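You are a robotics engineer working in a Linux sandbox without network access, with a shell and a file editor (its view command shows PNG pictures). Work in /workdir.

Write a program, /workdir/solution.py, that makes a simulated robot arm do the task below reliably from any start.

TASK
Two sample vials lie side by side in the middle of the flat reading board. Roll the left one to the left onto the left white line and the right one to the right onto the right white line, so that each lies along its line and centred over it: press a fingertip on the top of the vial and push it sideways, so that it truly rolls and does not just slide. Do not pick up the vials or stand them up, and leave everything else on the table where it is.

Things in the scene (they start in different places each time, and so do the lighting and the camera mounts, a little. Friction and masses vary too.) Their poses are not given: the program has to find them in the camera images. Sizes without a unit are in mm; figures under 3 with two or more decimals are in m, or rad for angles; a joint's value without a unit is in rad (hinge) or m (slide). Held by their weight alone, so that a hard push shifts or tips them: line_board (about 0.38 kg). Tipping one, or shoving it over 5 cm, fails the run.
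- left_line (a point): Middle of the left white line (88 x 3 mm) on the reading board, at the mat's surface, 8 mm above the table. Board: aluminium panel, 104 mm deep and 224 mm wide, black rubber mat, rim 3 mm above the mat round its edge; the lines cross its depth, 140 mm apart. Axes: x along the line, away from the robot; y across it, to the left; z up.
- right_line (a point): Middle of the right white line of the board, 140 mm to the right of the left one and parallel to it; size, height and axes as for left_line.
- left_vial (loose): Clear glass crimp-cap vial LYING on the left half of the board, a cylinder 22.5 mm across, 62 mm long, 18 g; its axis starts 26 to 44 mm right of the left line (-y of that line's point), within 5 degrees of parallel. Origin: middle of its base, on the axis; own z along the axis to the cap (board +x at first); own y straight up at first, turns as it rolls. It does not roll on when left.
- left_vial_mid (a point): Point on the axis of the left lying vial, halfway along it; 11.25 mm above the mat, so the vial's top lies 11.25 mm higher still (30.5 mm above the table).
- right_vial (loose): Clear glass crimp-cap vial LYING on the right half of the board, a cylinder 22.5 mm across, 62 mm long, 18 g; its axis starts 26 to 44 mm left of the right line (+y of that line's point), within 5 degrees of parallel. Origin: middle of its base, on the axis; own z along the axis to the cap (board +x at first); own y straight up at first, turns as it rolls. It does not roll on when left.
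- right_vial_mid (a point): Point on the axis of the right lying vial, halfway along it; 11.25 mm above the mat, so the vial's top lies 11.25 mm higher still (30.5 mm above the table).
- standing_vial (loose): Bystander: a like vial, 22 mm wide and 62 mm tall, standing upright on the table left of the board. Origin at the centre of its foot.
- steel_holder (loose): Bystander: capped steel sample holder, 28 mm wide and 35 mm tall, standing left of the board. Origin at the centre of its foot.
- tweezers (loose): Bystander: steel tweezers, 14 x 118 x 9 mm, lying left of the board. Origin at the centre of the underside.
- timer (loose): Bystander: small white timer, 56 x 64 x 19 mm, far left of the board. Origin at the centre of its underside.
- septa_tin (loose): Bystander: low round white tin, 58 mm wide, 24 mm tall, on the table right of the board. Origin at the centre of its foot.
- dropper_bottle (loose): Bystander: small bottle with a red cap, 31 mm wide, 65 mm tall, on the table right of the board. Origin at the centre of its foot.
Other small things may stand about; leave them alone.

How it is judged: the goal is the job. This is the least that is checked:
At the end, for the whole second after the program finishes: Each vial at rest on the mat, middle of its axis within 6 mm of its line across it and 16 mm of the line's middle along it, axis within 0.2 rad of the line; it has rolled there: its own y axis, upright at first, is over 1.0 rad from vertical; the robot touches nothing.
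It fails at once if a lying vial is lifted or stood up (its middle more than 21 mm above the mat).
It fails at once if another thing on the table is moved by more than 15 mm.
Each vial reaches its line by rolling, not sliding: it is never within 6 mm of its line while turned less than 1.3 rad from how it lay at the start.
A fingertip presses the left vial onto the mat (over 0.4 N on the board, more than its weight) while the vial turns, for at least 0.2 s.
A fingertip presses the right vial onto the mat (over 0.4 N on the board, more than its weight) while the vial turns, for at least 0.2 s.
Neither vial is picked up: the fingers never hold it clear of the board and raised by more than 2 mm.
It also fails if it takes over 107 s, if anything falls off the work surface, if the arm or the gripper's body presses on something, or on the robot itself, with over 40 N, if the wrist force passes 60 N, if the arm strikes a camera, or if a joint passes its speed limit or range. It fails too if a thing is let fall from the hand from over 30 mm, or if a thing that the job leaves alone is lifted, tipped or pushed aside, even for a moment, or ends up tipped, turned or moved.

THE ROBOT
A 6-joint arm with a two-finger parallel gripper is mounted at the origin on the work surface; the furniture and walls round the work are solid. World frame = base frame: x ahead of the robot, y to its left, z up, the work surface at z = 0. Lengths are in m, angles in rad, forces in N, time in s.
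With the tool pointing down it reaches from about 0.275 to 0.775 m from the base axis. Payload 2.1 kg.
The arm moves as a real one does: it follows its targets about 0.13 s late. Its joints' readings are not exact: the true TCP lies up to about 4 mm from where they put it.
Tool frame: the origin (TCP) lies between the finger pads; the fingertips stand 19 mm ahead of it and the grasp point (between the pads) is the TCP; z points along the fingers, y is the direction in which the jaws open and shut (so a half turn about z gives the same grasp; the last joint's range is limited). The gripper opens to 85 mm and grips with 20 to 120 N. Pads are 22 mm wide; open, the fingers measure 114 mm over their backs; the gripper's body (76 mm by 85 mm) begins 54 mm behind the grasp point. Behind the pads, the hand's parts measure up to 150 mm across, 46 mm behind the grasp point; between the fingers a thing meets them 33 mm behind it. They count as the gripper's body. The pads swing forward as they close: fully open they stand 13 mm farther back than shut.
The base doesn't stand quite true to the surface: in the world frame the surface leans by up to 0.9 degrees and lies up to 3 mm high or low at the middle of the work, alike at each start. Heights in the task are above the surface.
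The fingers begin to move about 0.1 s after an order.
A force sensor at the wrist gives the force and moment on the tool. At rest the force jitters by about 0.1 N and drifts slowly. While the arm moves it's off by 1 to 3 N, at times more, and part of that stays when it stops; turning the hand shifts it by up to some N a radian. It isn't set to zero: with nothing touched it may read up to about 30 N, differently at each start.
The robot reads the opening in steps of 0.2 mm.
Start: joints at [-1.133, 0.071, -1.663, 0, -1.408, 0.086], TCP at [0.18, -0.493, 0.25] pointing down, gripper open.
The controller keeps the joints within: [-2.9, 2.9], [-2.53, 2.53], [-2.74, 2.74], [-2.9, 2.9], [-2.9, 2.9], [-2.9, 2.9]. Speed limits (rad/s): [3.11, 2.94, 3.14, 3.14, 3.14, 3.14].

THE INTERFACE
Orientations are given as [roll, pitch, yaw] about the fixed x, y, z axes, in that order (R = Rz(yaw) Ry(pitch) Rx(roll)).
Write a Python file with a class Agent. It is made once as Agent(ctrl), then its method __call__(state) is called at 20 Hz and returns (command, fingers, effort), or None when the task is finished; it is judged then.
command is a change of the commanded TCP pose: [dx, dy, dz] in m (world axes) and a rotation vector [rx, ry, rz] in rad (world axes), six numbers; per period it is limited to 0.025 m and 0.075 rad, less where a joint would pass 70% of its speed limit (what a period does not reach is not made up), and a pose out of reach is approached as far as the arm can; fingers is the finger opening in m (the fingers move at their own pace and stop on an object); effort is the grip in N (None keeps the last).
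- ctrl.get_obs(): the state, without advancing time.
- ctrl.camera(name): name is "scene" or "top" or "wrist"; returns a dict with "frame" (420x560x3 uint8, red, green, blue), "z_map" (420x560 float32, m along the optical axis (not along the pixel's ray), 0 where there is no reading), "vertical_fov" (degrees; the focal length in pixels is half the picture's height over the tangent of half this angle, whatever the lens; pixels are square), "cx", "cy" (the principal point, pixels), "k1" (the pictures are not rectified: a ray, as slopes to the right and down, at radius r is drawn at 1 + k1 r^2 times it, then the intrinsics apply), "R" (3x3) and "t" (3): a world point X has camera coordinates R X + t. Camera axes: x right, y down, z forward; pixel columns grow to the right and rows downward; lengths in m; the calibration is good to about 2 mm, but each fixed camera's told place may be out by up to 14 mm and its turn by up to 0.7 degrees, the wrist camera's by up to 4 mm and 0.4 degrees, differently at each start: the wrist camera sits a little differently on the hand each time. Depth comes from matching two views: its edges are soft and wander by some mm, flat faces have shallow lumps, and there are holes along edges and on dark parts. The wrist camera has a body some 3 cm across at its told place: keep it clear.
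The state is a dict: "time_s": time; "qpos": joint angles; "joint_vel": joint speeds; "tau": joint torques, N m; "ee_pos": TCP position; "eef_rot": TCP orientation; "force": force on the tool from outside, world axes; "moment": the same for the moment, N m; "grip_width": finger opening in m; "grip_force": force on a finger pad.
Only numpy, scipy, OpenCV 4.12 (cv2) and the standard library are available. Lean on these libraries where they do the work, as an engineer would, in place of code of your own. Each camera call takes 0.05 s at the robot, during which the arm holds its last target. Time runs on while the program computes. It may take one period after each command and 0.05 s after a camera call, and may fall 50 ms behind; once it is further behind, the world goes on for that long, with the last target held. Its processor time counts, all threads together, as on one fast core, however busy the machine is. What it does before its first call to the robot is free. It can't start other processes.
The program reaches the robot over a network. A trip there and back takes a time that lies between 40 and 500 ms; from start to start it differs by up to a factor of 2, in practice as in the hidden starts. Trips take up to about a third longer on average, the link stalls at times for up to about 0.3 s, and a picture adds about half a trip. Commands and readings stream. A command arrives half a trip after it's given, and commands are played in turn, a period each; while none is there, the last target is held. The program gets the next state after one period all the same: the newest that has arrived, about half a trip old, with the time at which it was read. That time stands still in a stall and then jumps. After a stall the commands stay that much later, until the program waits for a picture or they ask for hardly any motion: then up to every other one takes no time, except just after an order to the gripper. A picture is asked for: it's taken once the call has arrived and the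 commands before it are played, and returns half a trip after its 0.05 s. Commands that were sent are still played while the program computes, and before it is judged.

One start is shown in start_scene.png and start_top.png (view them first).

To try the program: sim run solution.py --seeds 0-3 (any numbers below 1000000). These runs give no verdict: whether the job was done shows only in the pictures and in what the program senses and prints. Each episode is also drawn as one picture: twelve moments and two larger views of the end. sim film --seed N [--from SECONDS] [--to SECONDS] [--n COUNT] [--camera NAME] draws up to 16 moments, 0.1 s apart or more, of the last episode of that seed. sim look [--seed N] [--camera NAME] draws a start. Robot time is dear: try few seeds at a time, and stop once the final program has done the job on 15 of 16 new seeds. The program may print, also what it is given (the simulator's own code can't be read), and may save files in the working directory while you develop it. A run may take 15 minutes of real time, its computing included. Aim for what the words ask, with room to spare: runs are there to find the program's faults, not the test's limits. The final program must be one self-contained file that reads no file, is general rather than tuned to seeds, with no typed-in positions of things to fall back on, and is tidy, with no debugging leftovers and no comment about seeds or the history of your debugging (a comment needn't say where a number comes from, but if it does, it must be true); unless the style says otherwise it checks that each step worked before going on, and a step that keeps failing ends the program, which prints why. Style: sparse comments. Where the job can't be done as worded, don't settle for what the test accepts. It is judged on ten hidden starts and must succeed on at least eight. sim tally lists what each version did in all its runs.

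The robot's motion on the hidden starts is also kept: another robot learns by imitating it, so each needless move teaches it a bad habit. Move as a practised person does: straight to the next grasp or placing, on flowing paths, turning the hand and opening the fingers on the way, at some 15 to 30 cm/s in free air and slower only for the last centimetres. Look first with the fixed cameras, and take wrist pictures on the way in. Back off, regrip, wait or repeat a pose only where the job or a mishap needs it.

View /workdir/start_scene.png

View /workdir/start_top.png

```bash
cd /workdir; ls -la; sim --help; sim run --help; sim look --help; sim film --help; nproc; python3 -V
```

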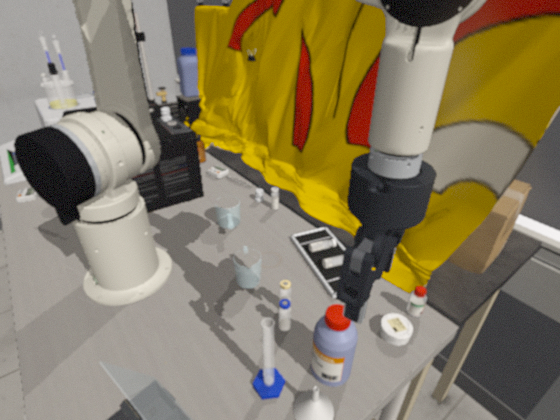

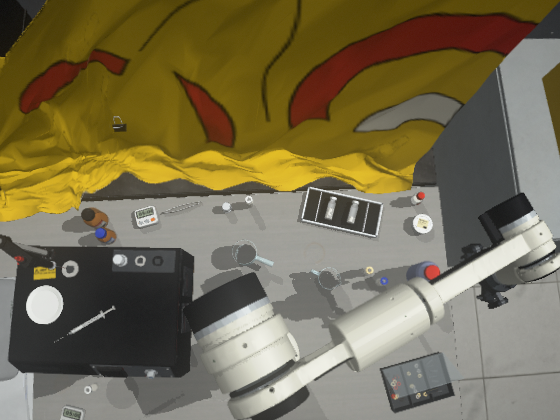

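```text
total 700
drwxr-xr-x  3 agent agent   4096 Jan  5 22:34 .
drwxr-xr-x 23 root  root    4096 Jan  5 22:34 ..
drwxr-xr-x  2 agent agent   4096 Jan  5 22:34 pics
-rw-r--r--  1 agent agent 388709 Jan  1  1970 start_scene.png
-rw-r--r--  1 agent agent 313465 Jan  1  1970 start_top.png
usage: sim [-h] {run,look,film,tally} ...

positional arguments:
  {run,look,film,tally}

options:
  -h, --help            show this help message and exit
usage: sim run [-h] [--seeds SEEDS] [--film] program

positional arguments:
  program

options:
  -h, --help     show this help message and exit
  --seeds SEEDS
  --film
usage: sim look [-h] [--seed SEED] [--camera CAMERA]

options:
  -h, --help       show this help message and exit
  --seed SEED
  --camera CAMERA
usage: sim film [-h] [--seed SEED] [--from START] [--to STOP] [--n N]
                [--camera CAMERA]

options:
  -h, --help       show this help message and exit
  --seed SEED
  --from START
  --to STOP
  --n N
  --camera CAMERA
4
Python 3.13.15
```

```bash
cd /workdir; mkdir -p d; cat > grab.py <<'E'
import numpy as np, pickle, time
class Agent:
    def __init__(s,c): s.c=c
    def __call__(s,st):
        o={'st':st}
        for n in ('top','scene','wrist'):
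            o[n]=s.c.camera(n); print(n,s.c.get_obs()['time_s'],{k:np.round(v,3).tolist() for k,v in o[n].items() if k not in('frame','z_map')}, -o[n]['R'].T@o[n]['t'])
        print(st)
        pickle.dump(o,open('d/g%d.pkl'%(time.time()*1000),'wb'))
E
sim run grab.py --seeds 0-5; ls d pics
```

```text
seed 0: ran (2.81 s)
  peaks (forces smoothed over 0.04 s; joint_speed as a share of its limit): {'wrist_N': 0.02, 'joint_speed': 0.0}
  printed:
    top 0.3333 {'vertical_fov': 47.459, 'cx': 275.559, 'cy': 207.628, 'k1': -0.083, 'R': [[-0.003, -1.0, 0.001], [-0.981, 0.003, -0.194], [0.194, -0.001, -0.981]], 't': [-0.036, 0.409, 1.28]} [ 0.15235321 -0.03583697  1.33561983]
    scene 0.875 {'vertical_fov': 63.877, 'cx': 283.655, 'cy': 209.539, 'k1': -0.012, 'R': [[0.768, -0.64, -0.028], [-0.362, -0.398, -0.843], [0.528, 0.658, -0.537]], 't': [-0.334, 0.149, 0.759]} [-0.0907863  -0.65379781  0.52429859]
    wrist 1.35 {'vertical_fov': 63.391, 'cx': 282.003, 'cy': 204.162, 'k1': -0.067, 'R': [[-0.939, -0.344, -0.0], [-0.329, 0.897, 0.295], [-0.101, 0.277, -0.956]], 't': [-0.001, 0.463, 0.534]} [ 0.20546097 -0.56375431  0.37370698]
    {'time_s': 0.0, 'qpos': array([-1.13349788e+00,  7.09467787e-02, -1.66374456e+00,  7.24320856e-05,
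           -1.40770878e+00,  8.64965339e-02]), 'joint_vel': array([ 0.00088711, -0.00038363, -0.00187541, -0.00066984, -0.00088636,
            0.00016233]), 'tau': array([-1.37531437e-01, -2.40008997e+01,  2.13967612e+01, -8.60960667e-01,
            3.32756597e-03,  1.94158932e-02]), 'ee_pos': array([ 0.18036915, -0.49283971,  0.24986727]), 'eef_rot': array([-3.14159121e+00,  8.10613971e-04, -1.22000621e+00]), 'force': array([  9.6600672 ,  18.94201534, -31.75181955]), 'moment': array([ 0.63447559, -0.02703302,  0.17836233]), 'grip_force': 0.0, 'grip_width': 0.08542799999999999}
seed 1: ran (2.73 s)
  peaks (forces smoothed over 0.04 s; joint_speed as a share of its limit): {'wrist_N': 0.02, 'joint_speed': 0.0}
  printed:
    top 0.325 {'vertical_fov': 47.459, 'cx': 275.559, 'cy': 207.628, 'k1': -0.083, 'R': [[-0.019, -1.0, -0.003], [-0.985, 0.019, -0.171], [0.171, -0.0, -0.985]], 't': [-0.037, 0.367, 1.281]} [ 0.14232643 -0.04349737  1.32469243]
    scene 0.85 {'vertical_fov': 63.877, 'cx': 283.655, 'cy': 209.539, 'k1': -0.012, 'R': [[0.772, -0.636, 0.002], [-0.338, -0.412, -0.846], [0.539, 0.652, -0.533]], 't': [-0.349, 0.155, 0.728]} [-0.07111321 -0.63307155  0.51949041]
    wrist 1.3083 {'vertical_fov': 63.391, 'cx': 282.003, 'cy': 204.162, 'k1': -0.067, 'R': [[-0.939, -0.344, -0.0], [-0.329, 0.897, 0.295], [-0.101, 0.277, -0.956]], 't': [-0.001, 0.463, 0.534]} [ 0.20545955 -0.56375462  0.3737058 ]
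    {'time_s': 0.0, 'qpos': array([-1.13349629e+00,  7.09482410e-02, -1.66374678e+00,  7.08438729e-05,
           -1.40770833e+00,  8.65007543e-02]), 'joint_vel': array([-2.21892338e-04,  3.98136356e-04, -1.63888117e-03, -6.91389032e-05,
            2.19965080e-03,  1.56163498e-03]), 'tau': array([ -0.12702082, -24.06445738,  21.42075006,  -0.85376269,
             0.05688733,   0.04516403]), 'ee_pos': array([ 0.18036918, -0.49283892,  0.24986548]), 'eef_rot': array([ 3.14159225e+00,  8.13703173e-04, -1.22000857e+00]), 'force': array([  2.92448402, -17.79034502,  -8.18041512]), 'moment': array([0.06148095, 0.00209036, 0.03773834]), 'grip_force': 0.0, 'grip_width': 0.08542799999999999}
seed 2: ran (2.37 s)
  peaks (forces smoothed over 0.04 s; joint_speed as a share of its limit): {'wrist_N': 0.02, 'joint_speed': 0.0}
  printed:
    top 0.2667 {'vertical_fov': 47.459, 'cx': 275.559, 'cy': 207.628, 'k1': -0.083, 'R': [[-0.03, -0.999, -0.012], [-0.981, 0.032, -0.193], [0.194, 0.005, -0.981]], 't': [-0.035, 0.398, 1.311]} [ 0.13529491 -0.05488361  1.36243101]
    scene 0.6167 {'vertical_fov': 63.877, 'cx': 283.655, 'cy': 209.539, 'k1': -0.012, 'R': [[0.775, -0.632, 0.005], [-0.338, -0.422, -0.841], [0.533, 0.65, -0.541]], 't': [-0.336, 0.135, 0.757]} [-0.09802014 -0.64765255  0.52490423]
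    wrist 0.9583 {'vertical_fov': 63.391, 'cx': 282.003, 'cy': 204.162, 'k1': -0.067, 'R': [[-0.939, -0.344, -0.0], [-0.329, 0.897, 0.295], [-0.101, 0.277, -0.956]], 't': [-0.001, 0.463, 0.534]} [ 0.20546059 -0.56375634  0.37370365]
    {'time_s': 0.0, 'qpos': array([-1.13349414e+00,  7.09482956e-02, -1.66374576e+00,  7.22832946e-05,
           -1.40771006e+00,  8.65020343e-02]), 'joint_vel': array([-0.00042188, -0.00060314,  0.00075041,  0.00057623,  0.00142258,
           -0.00101689]), 'tau': array([-1.37357318e-01, -2.41071815e+01,  2.13948671e+01, -8.61926906e-01,
            7.72554082e-03, -3.48852857e-02]), 'ee_pos': array([ 0.18037057, -0.49283822,  0.24986589]), 'eef_rot': array([-3.14159171e+00,  8.14587371e-04, -1.22000794e+00]), 'force': array([ -0.71890235,  -6.99926895, -27.17732957]), 'moment': array([ 0.15675497, -0.40723245,  0.10275816]), 'grip_force': 0.0, 'grip_width': 0.08542799999999999}
seed 3: ran (2.57 s)
  peaks (forces smoothed over 0.04 s; joint_speed as a share of its limit): {'wrist_N': 0.02, 'joint_speed': 0.0}
  printed:
    top 0.2917 {'vertical_fov': 47.459, 'cx': 275.559, 'cy': 207.628, 'k1': -0.083, 'R': [[-0.012, -1.0, -0.001], [-0.984, 0.012, -0.178], [0.178, -0.001, -0.984]], 't': [-0.051, 0.389, 1.308]} [ 0.14967058 -0.05480533  1.35578057]
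    scene 0.7 {'vertical_fov': 63.877, 'cx': 283.655, 'cy': 209.539, 'k1': -0.012, 'R': [[0.797, -0.603, 0.032], [-0.302, -0.444, -0.843], [0.522, 0.663, -0.536]], 't': [-0.33, 0.139, 0.749]} [-0.08590516 -0.63417432  0.52986186]
    wrist 1.15 {'vertical_fov': 63.391, 'cx': 282.003, 'cy': 204.162, 'k1': -0.067, 'R': [[-0.939, -0.344, -0.0], [-0.329, 0.897, 0.295], [-0.101, 0.277, -0.956]], 't': [-0.001, 0.463, 0.534]} [ 0.2054609  -0.5637547   0.37370633]
    {'time_s': 0.0, 'qpos': array([-1.13349569e+00,  7.09480085e-02, -1.66374735e+00,  7.21019697e-05,
           -1.40770618e+00,  8.64999136e-02]), 'joint_vel': array([-6.85988005e-04,  9.16714078e-04, -9.39073976e-05,  8.95464817e-04,
            1.34026347e-04, -6.40284719e-04]), 'tau': array([-1.77924019e-01, -2.41789623e+01,  2.13839477e+01, -8.07549777e-01,
            3.05974079e-02, -6.92231908e-03]), 'ee_pos': array([ 0.18037   , -0.49283905,  0.24986525]), 'eef_rot': array([-3.14159166e+00,  8.12004694e-04, -1.22000734e+00]), 'force': array([ 8.85936881, -0.19495604,  0.51613968]), 'moment': array([-0.0176358 , -0.11155851,  0.08145563]), 'grip_force': 0.0, 'grip_width': 0.08542799999999999}
seed 4: ran (2.51 s)
  peaks (forces smoothed over 0.04 s; joint_speed as a share of its limit): {'wrist_N': 0.02, 'joint_speed': 0.0}
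  printed:
    top 0.3167 {'vertical_fov': 47.459, 'cx': 275.559, 'cy': 207.628, 'k1': -0.083, 'R': [[-0.038, -0.999, 0.001], [-0.98, 0.037, -0.196], [0.196, -0.008, -0.981]], 't': [-0.042, 0.404, 1.263]} [ 0.14621477 -0.04644561  1.3178232 ]
    scene 0.6667 {'vertical_fov': 63.877, 'cx': 283.655, 'cy': 209.539, 'k1': -0.012, 'R': [[0.771, -0.636, 0.007], [-0.357, -0.442, -0.823], [0.526, 0.632, -0.568]], 't': [-0.34, 0.146, 0.75]} [-0.08042559 -0.62580689  0.5482331 ]
    wrist 1.0833 {'vertical_fov': 63.391, 'cx': 282.003, 'cy': 204.162, 'k1': -0.067, 'R': [[-0.939, -0.344, -0.0], [-0.329, 0.897, 0.295], [-0.101, 0.277, -0.956]], 't': [-0.001, 0.463, 0.534]} [ 0.20545887 -0.5637542   0.37370594]
    {'time_s': 0.0, 'qpos': array([-1.13349591e+00,  7.09483082e-02, -1.66374621e+00,  7.33813545e-05,
           -1.40770799e+00,  8.64998048e-02]), 'joint_vel': array([-9.01115083e-05,  4.95191934e-04, -7.25567654e-04, -7.18240215e-04,
           -2.89352577e-04,  5.43804457e-04]), 'tau': array([ -0.14581009, -24.14478803,  21.3837306 ,  -0.84270605,
            -0.03562064,  -0.0264948 ]), 'ee_pos': array([ 0.18037018, -0.4928388 ,  0.2498656 ]), 'eef_rot': array([-3.14159049e+00,  8.13081326e-04, -1.22000766e+00]), 'force': array([-21.86827734,  -1.68407552,  -6.69813994]), 'moment': array([-0.09157661,  0.59838445,  0.17082144]), 'grip_force': 0.0, 'grip_width': 0.08542799999999999}
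seed 5: ran (2.84 s)
  peaks (forces smoothed over 0.04 s; joint_speed as a share of its limit): {'wrist_N': 0.02, 'joint_speed': 0.0}
  printed:
    top 0.45 {'vertical_fov': 47.459, 'cx': 275.559, 'cy': 207.628, 'k1': -0.083, 'R': [[-0.025, -1.0, -0.001], [-0.979, 0.025, -0.203], [0.203, -0.004, -0.979]], 't': [-0.044, 0.396, 1.297]} [ 0.12287682 -0.04774117  1.34998624]
    scene 0.9167 {'vertical_fov': 63.877, 'cx': 283.655, 'cy': 209.539, 'k1': -0.012, 'R': [[0.76, -0.65, -0.006], [-0.342, -0.391, -0.855], [0.553, 0.651, -0.519]], 't': [-0.34, 0.176, 0.72]} [-0.08004921 -0.62107909  0.5223582 ]
    wrist 1.3917 {'vertical_fov': 63.391, 'cx': 282.003, 'cy': 204.162, 'k1': -0.067, 'R': [[-0.939, -0.344, -0.0], [-0.329, 0.897, 0.295], [-0.101, 0.277, -0.956]], 't': [-0.001, 0.463, 0.534]} [ 0.2054615  -0.56375621  0.3737045 ]
    {'time_s': 0.0, 'qpos': array([-1.13349557e+00,  7.09466163e-02, -1.66374662e+00,  6.96687579e-05,
           -1.40770769e+00,  8.64977999e-02]), 'joint_vel': array([ 0.00052094,  0.00180796, -0.00105127, -0.00143376,  0.0009451 ,
            0.00013711]), 'tau': array([-1.41015831e-01, -2.42336211e+01,  2.13351836e+01, -8.20366405e-01,
           -4.86293936e-02,  2.25935813e-02]), 'ee_pos': array([ 0.18036935, -0.49283924,  0.24986647]), 'eef_rot': array([ 3.14159130e+00,  8.11190686e-04, -1.22000471e+00]), 'force': array([  4.49069966, -22.33641166,  -4.31099216]), 'moment': array([-1.53570907, -0.18231864, -0.66916323]), 'grip_force': 0.0, 'grip_width': 0.08542799999999999}
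6 run
d:
g1799188684003.pkl
g1799188684041.pkl
g1799188684324.pkl
g1799188684430.pkl
g1799188689528.pkl
g1799188689876.pkl

pics:
```

```bash
cd /workdir; cat > u.py <<'E'
import numpy as np,cv2,pickle,glob
def K(c):
    f=210/np.tan(np.radians(c['vertical_fov'])/2); return np.array([[f,0,c['cx']],[0,f,c['cy']],[0,0,1]]),np.array([c['k1'],0,0,0])
def cloud(c):
    u,v=np.meshgrid(np.arange(560.),np.arange(420.)); p=cv2.undistortPoints(np.stack([u,v],-1).reshape(-1,1,2),*K(c)).reshape(420,560,2)
    z=c['z_map'][...,None]; P=(np.concatenate([p*z,z],-1)-c['t'])@c['R']; P[z[...,0]==0]=np.nan; return P
E
cat > a.py <<'E'
from u import *
G=[pickle.load(open(f,'rb')) for f in sorted(glob.glob('d/g*'))]
cv2.imwrite('pics/a.png',np.vstack([np.hstack([g['top']['frame'] for g in G[i:i+3]]) for i in (0,3)])[...,::-1])
T=[];H=[]
for g in G:
    P=cloud(g['top']); h=cv2.applyColorMap(np.clip((np.nan_to_num(P[...,2],nan=-1)+.02)/.07*255,0,255).astype('u1'),cv2.COLORMAP_JET)
    T.append(cv2.resize(np.hstack([g['top']['frame'][160:270,270:410,::-1],h[160:270,270:410]]),None,fx=3,fy=3,interpolation=cv2.INTER_CUBIC))
    m=np.full((250,300),-1.)
    for n in('top','scene'):
        Q=cloud(g[n]).reshape(-1,3);Q=Q[np.isfinite(Q[:,0])];Q=Q[Q[:,2]<.6]
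        i=((.9-Q[:,0])/.004).astype(int);j=((.5-Q[:,1])/.004).astype(int);k=(i>=0)&(i<250)&(j>=0)&(j<300)
        np.maximum.at(m,(i[k],j[k]),Q[k,2])
    im=cv2.resize(cv2.applyColorMap(np.clip((m+.02)/.42*255,0,255).astype('u1'),cv2.COLORMAP_JET),None,fx=2,fy=2,interpolation=0); im[::50]=128;im[:,::50]=128
    H.append(im)
cv2.imwrite('pics/b.png',np.vstack([np.hstack(T[i:i+2]) for i in (0,2,4)]))
cv2.imwrite('pics/c.png',np.vstack([np.hstack(H[i:i+3]) for i in (0,3)]))
E
python3 a.py
```

View /workdir/pics/a.png

View /workdir/pics/b.png

View /workdir/pics/c.png

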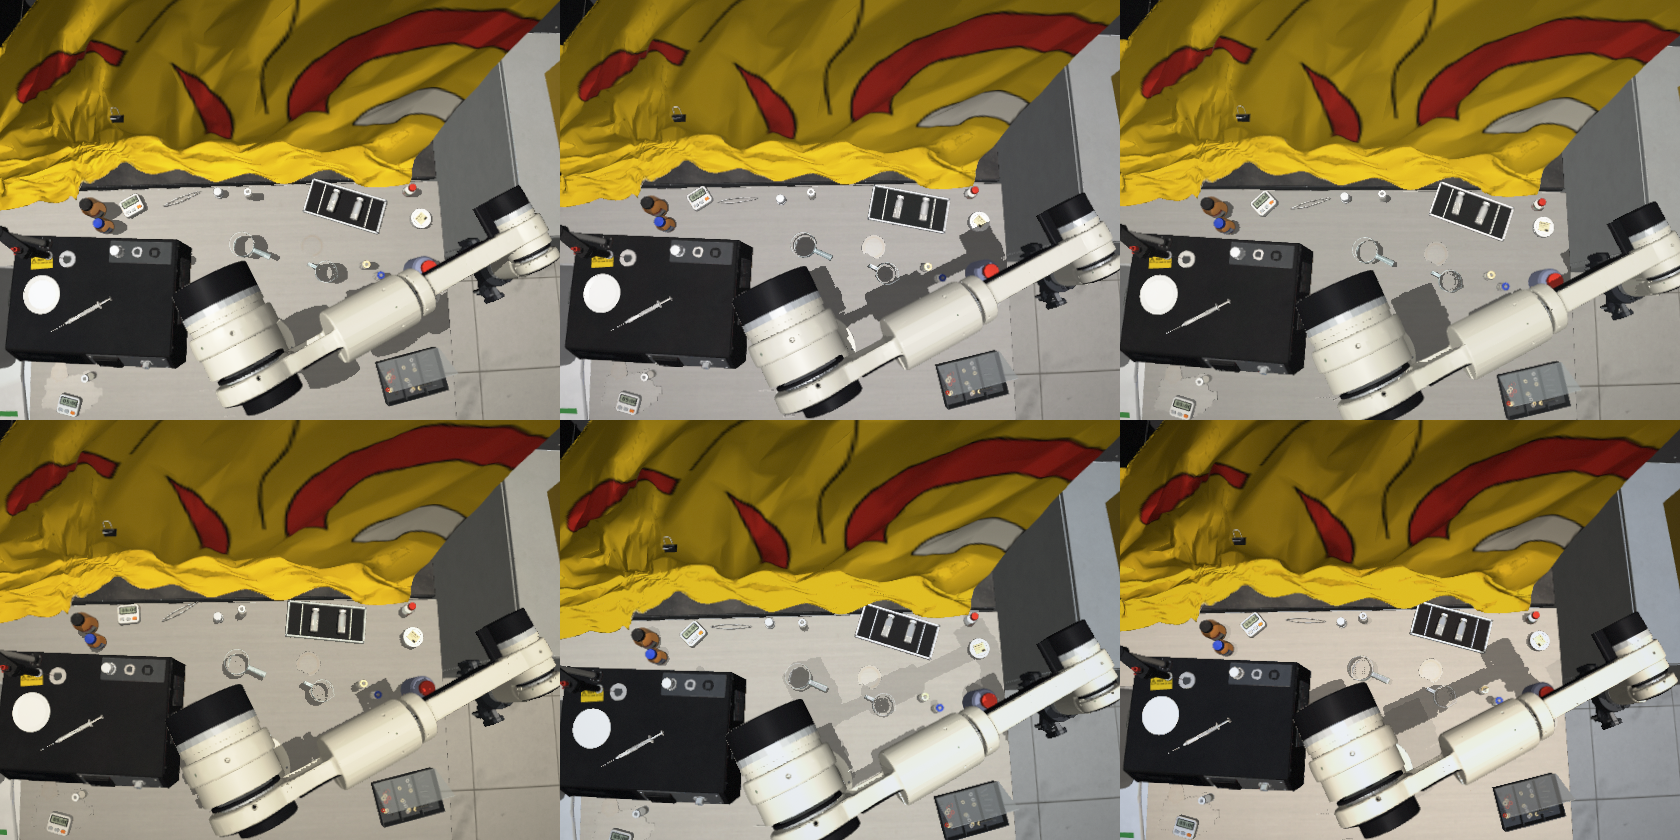

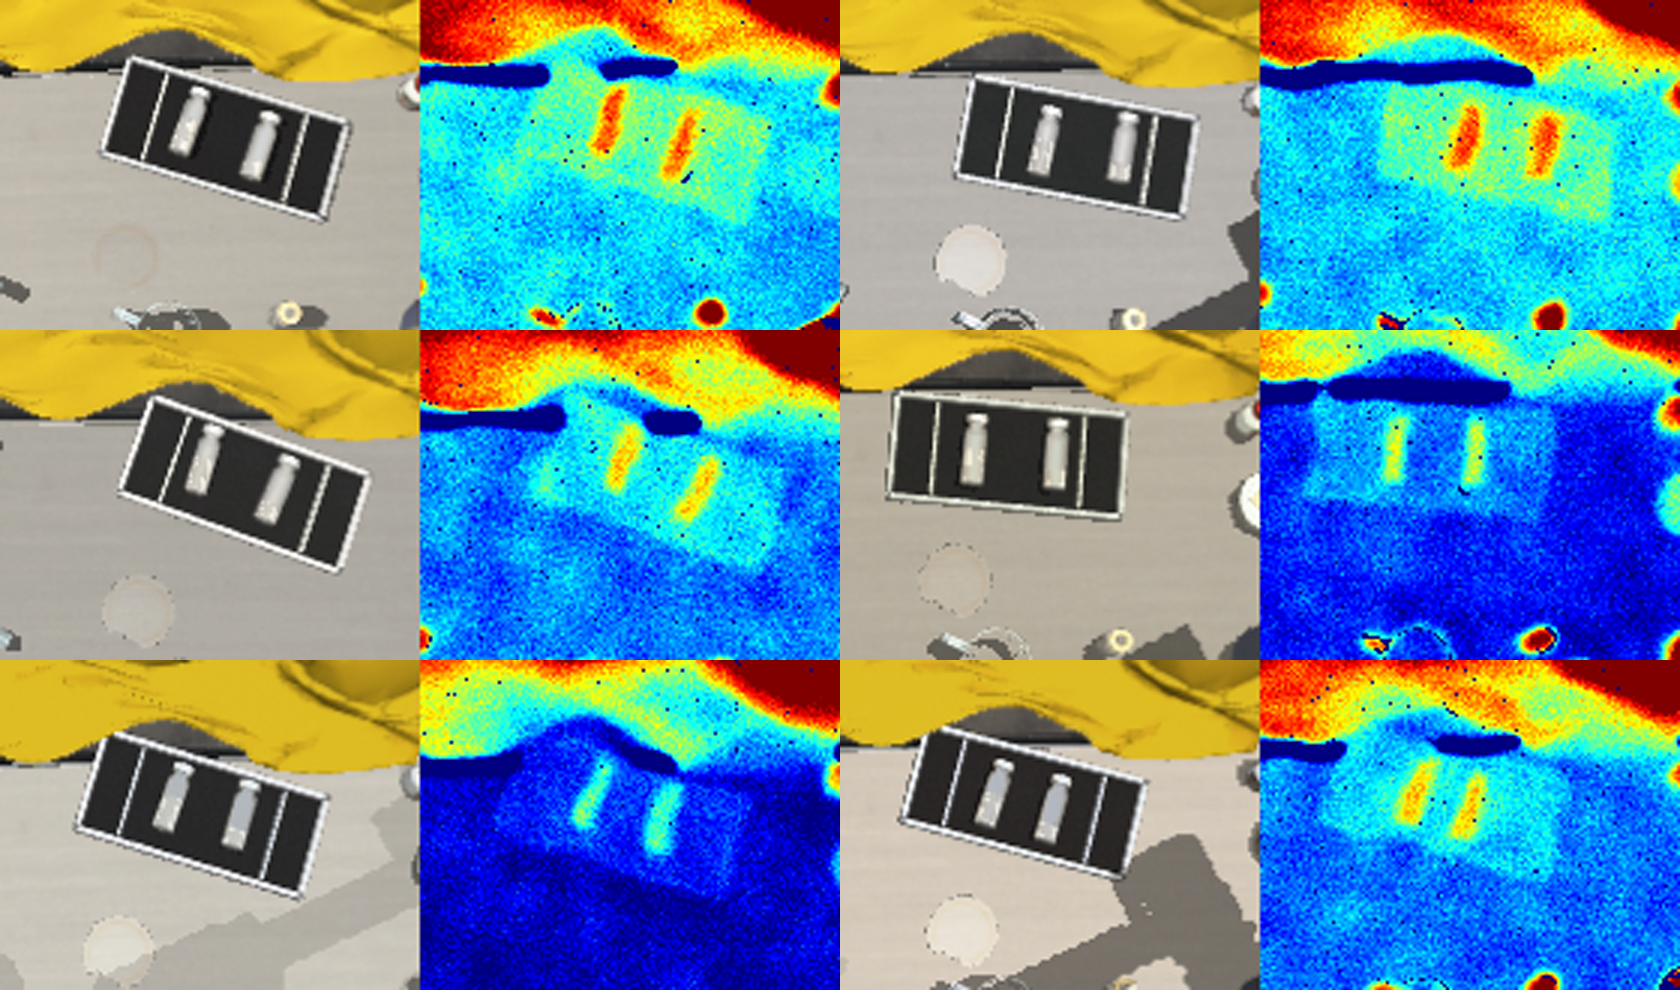

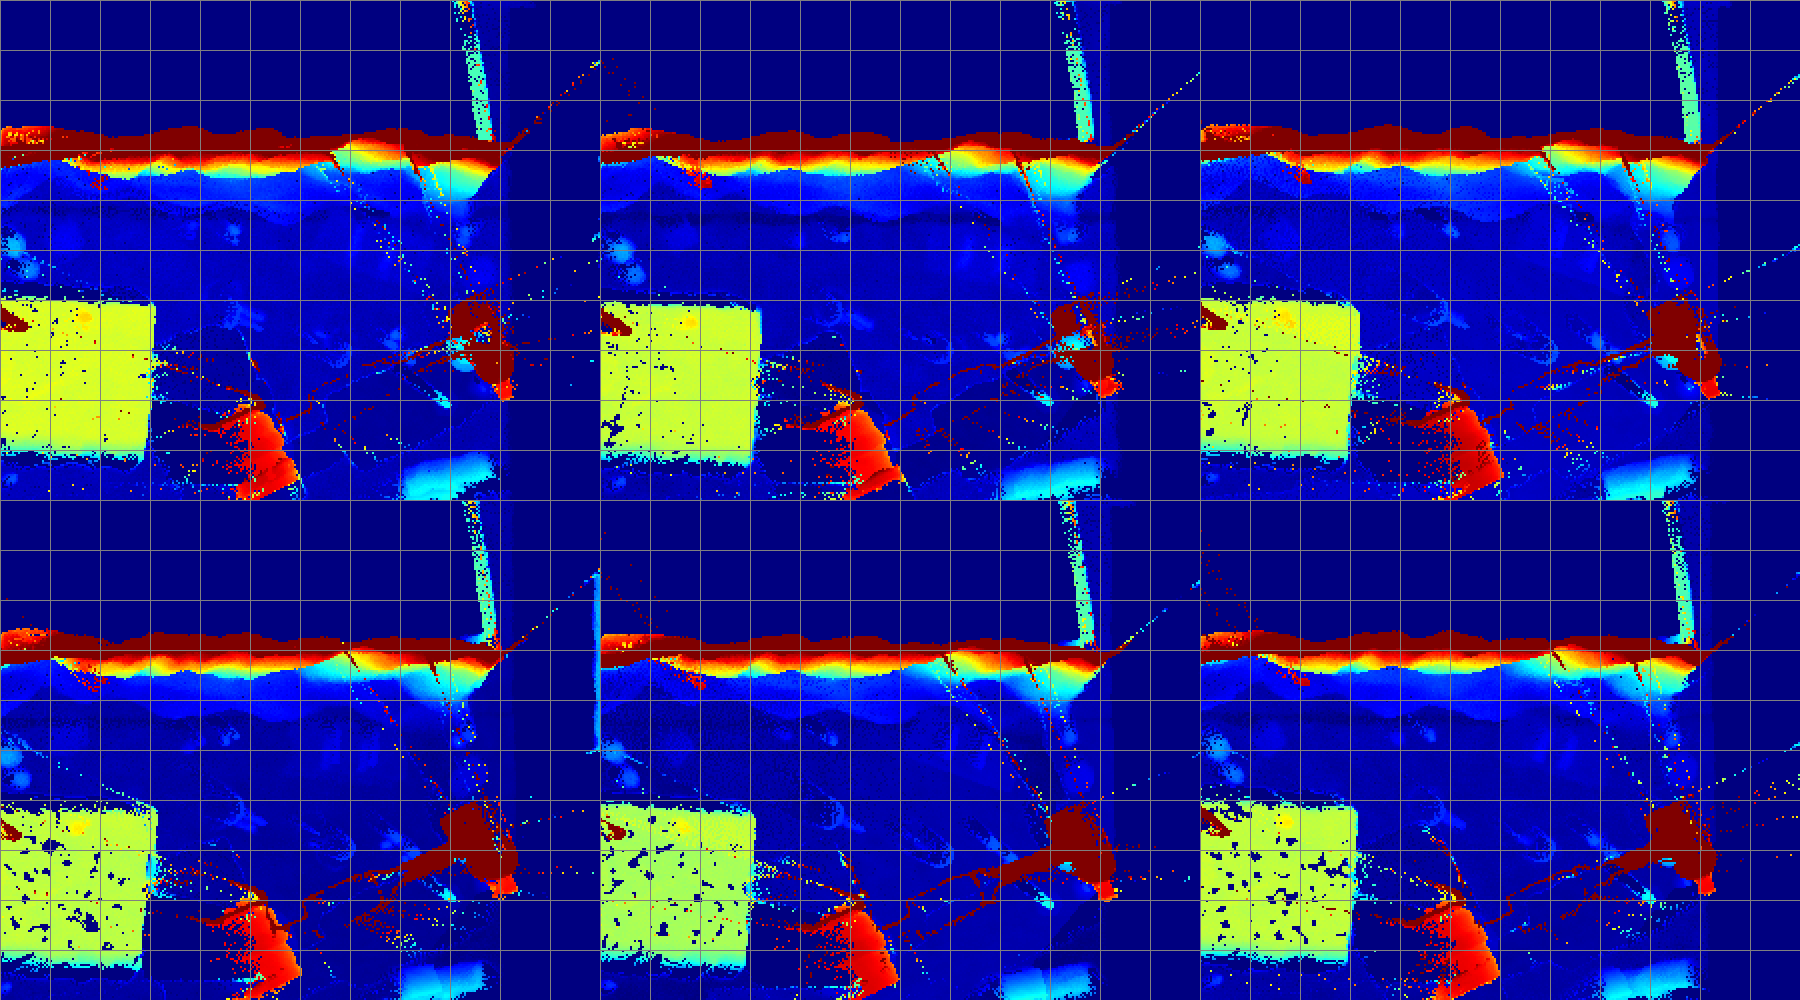

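```bash
cd /workdir; cat > base.py <<'E'
import cv2
import numpy as np
from scipy.spatial.transform import Rotation as Rot
import pickle,time
cv2.setNumThreads(1)
DT=.05
def project(cam,P):
    c=P@cam['R'].T+cam['t']; s=c[...,:2]/c[...,2:]
    f=210/np.tan(np.radians(cam['vertical_fov'])/2)
    return f*s*(1+cam['k1']*(s*s).sum(-1,keepdims=True))+[cam['cx'],cam['cy']]
def sample(cam,img,P):
    uv=project(cam,P).astype('f4'); return cv2.remap(img,uv,None,cv2.INTER_LINEAR)
def find_board(cam):
    step=.004
    xs,ys=np.arange(.15,.8,step),np.arange(-.6,.6,step)
    X,Y=np.meshgrid(xs,ys,indexing='ij')
    g=cv2.GaussianBlur(cam['frame'].max(2).astype('f4'),(0,0),.8)
    plan=sample(cam,g,np.stack([X,Y,X*0+.008],-1))
    a=(np.arange(65*4)-129.5)*.001; A,B=np.meshgrid(a,a,indexing='ij')
    best=(-1,)
    for yaw in np.radians(np.arange(-45,46,3)):
        u,v=np.abs(A*np.cos(yaw)+B*np.sin(yaw)),np.abs(-A*np.sin(yaw)+B*np.cos(yaw))
        m=(u<.056)&(v<.116)
        w=(u>.047)|(v>.107)|((abs(v-.07)<.0015)&(u<.044))
        t=np.where((abs(v-.035)<.018)&(u<.031),.5,w*1.)
        t=cv2.resize(((t-t[m].mean())*m).astype('f4'),(65,65),interpolation=cv2.INTER_AREA)
        r=cv2.matchTemplate(plan,t,cv2.TM_CCOEFF_NORMED); _,s,_,(j,i)=cv2.minMaxLoc(r)
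        best=max(best,(s,xs[i+32],ys[j+32],yaw))
    return best
def down(yaw): return Rot.from_euler('xyz',[np.pi,0,yaw])
class Base:
    def __init__(s,c): s.c=c; s.g=None; s.w=0.; s.log=[]; s.pics=[]; s.tag=''
    def __call__(s,st):
        s.st=st
        if s.g is None: s.p=st['ee_pos'].copy(); s.r=Rot.from_euler('xyz',st['eef_rot']); s.g=s.run()
        s.log.append(dict(st,cmd=s.p.copy(),tag=s.tag))
        o=next(s.g,None)
        if o is None: pickle.dump((s.log,s.pics),open('d/e.pkl','wb'))
        return o
    def step(s,p,r=None):
        r=s.r if r is None else r
        c=np.r_[p-s.p,(r*s.r.inv()).as_rotvec()]; s.p=np.array(p,float); s.r=r; return c,s.w,40.
    def move(s,p,r=None,T=1):
        p0,r0=s.p,s.r; rv=((r0 if r is None else r)*r0.inv()).as_rotvec(); n=int(T/DT)
        for i in range(1,n+1):
            k=.5-.5*np.cos(np.pi*i/n); yield s.step(p0+k*(np.array(p)-p0),Rot.from_rotvec(k*rv)*r0)
    def wait(s,n):
        for i in range(n): yield s.step(s.p)
    def pic(s,n='wrist'):
        c=s.c.camera(n); c['st']=s.c.get_obs(); s.pics.append(c); return c
E
cat > a.py <<'E'
from u import *; from base import *
for f in sorted(glob.glob('d/g*')):
    t=time.time();print(find_board(pickle.load(open(f,'rb'))['top']),time.time()-t)
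E
python3 a.py
cat base.py - > e1.py <<'E'
class Agent(Base):
    def run(s):
        sc,x,y,yaw=find_board(s.pic('top'))
        ey=np.array([-np.sin(yaw),np.cos(yaw),0]); c=np.array([x,y,0])
        yield from s.move(c+[0,0,.2],down(yaw-np.pi/2),2.2)
        for z,o in((.16,0),(.11,0),(.075,-.035),(.075,.035),(.075,.08)):
            yield from s.move(c+[0,0,z]+o*ey,None,.7); yield from s.wait(5); s.pic()
        s.pic('scene')
E
sim run e1.py --seeds 0; cp d/e.pkl d/e1.pkl; cat > show.py <<'E'
from u import *
L,P=pickle.load(open('d/e.pkl','rb')); F=[p['frame'][...,::-1] for p in P[1:]]
while len(F)%3:F.append(F[0]*0)
cv2.imwrite('pics/a.png',np.vstack([np.hstack(F[i:i+3]) for i in range(0,len(F),3)]))
E
python3 show.py
```

View /workdir/pics/a.png

```text
(0.4852312207221985, np.float64(0.40200000000000025), np.float64(-0.24799999999999967), np.float64(-0.3141592653589793)) 0.04220890998840332
(0.47344619035720825, np.float64(0.39000000000000024), np.float64(-0.2639999999999997), np.float64(-0.20943951023931956)) 0.039533376693725586
(0.5036618709564209, np.float64(0.40600000000000025), np.float64(-0.25199999999999967), np.float64(-0.3665191429188092)) 0.03914904594421387
(0.44946300983428955, np.float64(0.38600000000000023), np.float64(-0.1839999999999996), np.float64(-0.10471975511965978)) 0.039157867431640625
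(0.48309314250946045, np.float64(0.39400000000000024), np.float64(-0.22799999999999965), np.float64(-0.3141592653589793)) 0.04013538360595703
(0.4618450105190277, np.float64(0.40200000000000025), np.float64(-0.21199999999999963), np.float64(-0.2617993877991494)) 0.039714813232421875
seed 0: ran (11.62 s)
  peaks (forces smoothed over 0.04 s; joint_speed as a share of its limit): {'wrist_N': 0.69, 'joint_speed': 0.31}
seed 0 drawn, picture: /workdir/pics/film_7_0.png
1 run
```

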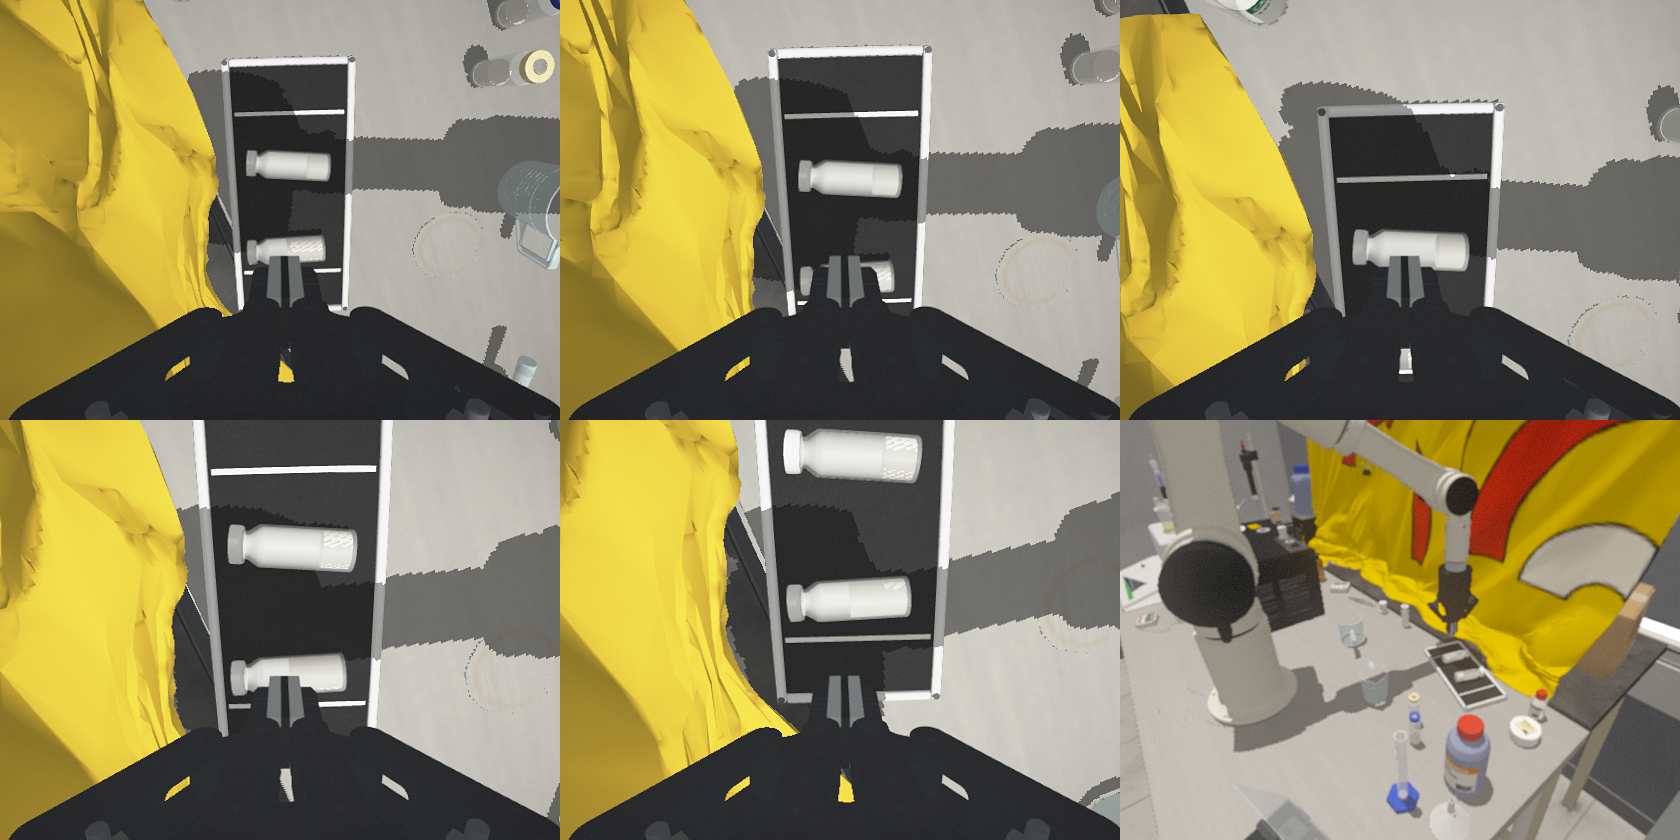

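```bash
cd /workdir; cat > a.py <<'E'
from u import *; from base import *
np.set_printoptions(precision=4,suppress=True,linewidth=150)
L,P=pickle.load(open('d/e1.pkl','rb'))
sc,x,y,yaw=find_board(P[0]); Rb=Rot.from_euler('z',yaw).as_matrix()
U,V=np.meshgrid(np.arange(.08,-.08,-.0004),np.arange(.15,-.15,-.0004),indexing='ij');O=[]
for c in P[1:6]:
    st=c['st'];Rt=Rot.from_euler('xyz',st['eef_rot']).as_matrix()
    print((-c['R'].T@c['t']-st['ee_pos'])@Rt,(c['R']@Rt).ravel())
    C=cloud(c);B=(C-[x,y,0])@Rb; m=(abs(B[...,0])<.035)&(abs(B[...,1])<.09)&(c['frame'].max(2)<60)&(B[...,2]<.02)
    print('mat',np.median(B[m][:,2]),B[m][:,2].std(), 'vial',np.nanpercentile(B[(abs(B[...,0])<.035)&(abs(B[...,1])<.09)&(B[...,2]<.04)&(B[...,2]>.022)][:,2],80))
    T=(C-st['ee_pos'])@Rt; print(T[[260,270,280,290,300],277].T)
    O.append(sample(c,c['frame'],np.stack([U,V,U*0+.019],-1)@Rb.T+[x,y,0])[...,::-1])
c=P[1];O.append(cv2.resize(c['frame'][245:325,210:360,::-1],None,fx=5,fy=5,interpolation=0))
cv2.imwrite('pics/a.png',np.vstack([np.hstack(O[i:i+2]) for i in (0,2,4)]))
print(c['frame'][275,260:310,1],c['frame'][250:310,277,1])
for l in L[::4]: print(l['time_s'],l['ee_pos']-l['cmd'],l['force']-L[0]['force'],l['moment']-L[0]['moment'],l['grip_width'],l['grip_force'])
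E
python3 a.py
```

View /workdir/pics/a.png

```text
[ 0.0752  0.0008 -0.124 ] [ 0.0002  1.     -0.0002 -0.9558  0.0001 -0.2941 -0.2941  0.0003  0.9558]
mat 0.00551349995475253 0.0013456023981972534 vial 0.027800348486464326
[[ 0.0087  0.0092  0.009   0.0086  0.0091]
 [-0.0013 -0.0011 -0.001  -0.001  -0.0008]
 [ 0.0097 -0.0004 -0.0081 -0.0146 -0.022 ]]
[ 0.0751  0.0008 -0.124 ] [ 0.0003  1.      0.     -0.9558  0.0003 -0.2941 -0.2941  0.      0.9558]
mat 0.0054000385211200475 0.0011794016077737142 vial 0.027602970487742632
[[ 0.0088  0.0094  0.0093  0.0095  0.0078]
 [-0.0014 -0.0012 -0.0011 -0.001  -0.001 ]
 [ 0.0094 -0.0008 -0.0087 -0.0163 -0.0201]]
[ 0.0751  0.0009 -0.1238] [ 0.0002  1.     -0.0002 -0.9558  0.0001 -0.2941 -0.2941  0.0002  0.9558]
mat 0.005232358052307819 0.001044256607246294 vial 0.0277074489697638
[[ 0.0084  0.0085  0.0091  0.0094  0.0085]
 [-0.0012 -0.0011 -0.001  -0.0009 -0.0008]
 [ 0.0103  0.0009 -0.0083 -0.0159 -0.021 ]]
[ 0.0751  0.0007 -0.124 ] [ 0.0012  1.      0.0002 -0.9558  0.0012 -0.2941 -0.2941  0.0001  0.9558]
mat 0.0054709563711270864 0.0011460917634109858 vial 0.027331253917979966
[[ 0.0088  0.0087  0.0089  0.0091  0.0081]
 [-0.0015 -0.0013 -0.0012 -0.0011 -0.001 ]
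 [ 0.0094  0.0004 -0.008  -0.0154 -0.0205]]
[ 0.0751  0.0008 -0.1239] [ 0.0005  1.      0.0001 -0.9558  0.0005 -0.2941 -0.2941  0.      0.9558]
mat 0.005610964108747976 0.0012016113406049331 vial 0.027275394126115304
[[ 0.0084  0.009   0.0096  0.0089  0.0088]
 [-0.0014 -0.0012 -0.0011 -0.001  -0.0009]
 [ 0.0103 -0.     -0.009  -0.0151 -0.0215]]
[ 39  37  36  39  42  34  36  44  87 110 107 108 108 106 108 107 106 108 109 108  95  54  32  35  33  38  36  29  56  95 108 108 107 106 106 107 108
 107 108 108 111  85  45  37  40  40  36  35  39  36] [215 212 212 209 209 183 117 106 108 108 108 106 107 107 107 107 106 108 107 106 106 107 107 107 109 108 108 106 106 107 106 106 109 106 106 107 106
 106 107 108 106 107 108 106 107 109 107 111 116 117 119 101  64  35  36  38  39  41  36  39]
0.0 [0. 0. 0.] [0. 0. 0.] [0. 0. 0.] 0.08542799999999999 0.0
0.5417 [-0.0046 -0.0049  0.001 ] [-0.0227  0.026  -0.0136] [-0.0037 -0.0096 -0.0005] 0.08542799999999999 0.0
0.7167 [-0.0179 -0.0191  0.004 ] [-0.002   0.0366  0.0537] [ 0.0014 -0.0173  0.    ] 0.08542799999999999 0.0
0.925 [-0.0363 -0.0387  0.0079] [-0.3666 -0.5258 -0.7441] [-0.0213  0.0065  0.0007] 0.063958 0.0
1.1583 [-0.0498 -0.0533  0.0112] [ 0.317  -0.0414 -0.0391] [-0.      0.0253  0.0088] 0.028249999999999997 0.0
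1.3417 [-0.0625 -0.0669  0.0142] [-0.678   0.4627 -1.7032] [0.0222 0.0121 0.0102] 0.000678 0.0
1.55 [-0.0675 -0.0724  0.0155] [0.1054 0.7175 0.4635] [0.0404 0.0092 0.0133] 0.0 0.0
1.7417 [-0.0693 -0.0745  0.016 ] [1.0103 0.1069 0.2489] [ 0.053  -0.037   0.0176] 0.0 0.0
1.95 [-0.063  -0.0677  0.0147] [ 3.0525 -0.6803 -0.7804] [ 0.1161 -0.0363  0.0382] 0.0 0.0
2.1583 [-0.0545 -0.0584  0.0128] [ 0.1504 -0.6637 -0.7127] [ 0.1161 -0.0423  0.042 ] 0.0 0.0
2.3583 [-0.0417 -0.0449  0.0107] [ 0.9652 -0.3754 -0.3804] [ 0.1579 -0.0754  0.0399] 0.0 0.0
2.5583 [-0.0239 -0.0247  0.0058] [ 1.6072 -0.8452  0.5574] [ 0.1585 -0.1149  0.0196] 0.0 0.0
2.7417 [-0.0093 -0.0089  0.011 ] [ 2.4953  0.1624 -1.4119] [ 0.1671 -0.1163  0.0327] 0.0 0.0
2.95 [-0.0011 -0.0006  0.0277] [ 2.4057 -0.8823  0.2992] [ 0.1914 -0.1274  0.0353] 0.0 0.0
3.1083 [ 0.0006 -0.0006  0.0381] [ 2.5872 -0.5774  0.4929] [ 0.1703 -0.1334  0.0389] 0.0 0.0
3.3167 [ 0.0001 -0.0004  0.0227] [ 2.8131 -2.6858 -0.0195] [ 0.1664 -0.1131  0.0378] 0.0 0.0
4.0167 [ 0.0001 -0.0002  0.0033] [ 1.7274 -1.0564  0.0108] [ 0.159  -0.116   0.0338] 0.0 0.0
4.2333 [ 0.0001 -0.0002  0.0224] [ 1.9637 -1.1827 -0.007 ] [ 0.1613 -0.1028  0.0375] 0.0 0.0
4.4167 [ 0.0004 -0.0004  0.0431] [ 1.3606 -0.8872  0.526 ] [ 0.1763 -0.1086  0.0372] 0.0 0.0
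4.5917 [ 0.0004 -0.0003  0.0368] [ 2.5262 -1.2216 -0.4503] [ 0.1698 -0.108   0.034 ] 0.0 0.0
4.825 [-0.0003  0.      0.0103] [ 2.1924 -1.1726 -0.9554] [ 0.1659 -0.1328  0.0173] 0.0 0.0
5.55 [0.0028 0.0069 0.0079] [ 1.8985 -1.2614  0.2929] [ 0.1624 -0.1114  0.0126] 0.0 0.0
5.7583 [0.0087 0.0219 0.024 ] [ 1.9932 -1.2254  0.2253] [ 0.1882 -0.0986  0.0447] 0.0 0.0
5.9083 [0.0118 0.028  0.0313] [ 2.52   -1.3164  0.7469] [ 0.1966 -0.1286  0.0339] 0.0 0.0
6.15 [0.0043 0.0117 0.0127] [ 1.4576 -0.9533  0.6741] [ 0.1772 -0.1117  0.035 ] 0.0 0.0
6.875 [-0.0014 -0.0039  0.0003] [ 1.8409 -1.0888  0.0676] [ 0.1731 -0.1258  0.046 ] 0.0 0.0
7.075 [-0.011  -0.0289  0.0004] [ 1.8801 -0.9708  0.0617] [ 0.1673 -0.1124  0.0375] 0.0 0.0
7.275 [-0.0203 -0.055   0.0009] [ 1.7676 -1.7942 -0.3235] [ 0.1229 -0.0998  0.028 ] 0.0 0.0
7.4583 [-0.0175 -0.0464  0.0004] [ 1.4668 -0.2215  0.1578] [ 0.1422 -0.091   0.0347] 0.0 0.0
7.6667 [-0.0054 -0.0156  0.0009] [ 1.059  -0.511  -0.9528] [ 0.2059 -0.1306  0.0182] 0.0 0.0
8.3917 [-0.0035 -0.0094  0.0004] [ 1.8881 -1.3743  0.0825] [ 0.159  -0.1274  0.0395] 0.0 0.0
8.575 [-0.011  -0.0288  0.0003] [ 1.9334 -1.5094 -0.1186] [ 0.1485 -0.1059  0.0271] 0.0 0.0
8.7833 [-0.0131 -0.0342  0.0003] [ 3.2483 -1.4585 -0.0963] [ 0.1389 -0.1096  0.0229] 0.0 0.0
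8.975 [-0.0064 -0.0173  0.0005] [ 1.7179 -2.2169  1.0542] [ 0.1698 -0.1089  0.0414] 0.0 0.0
```

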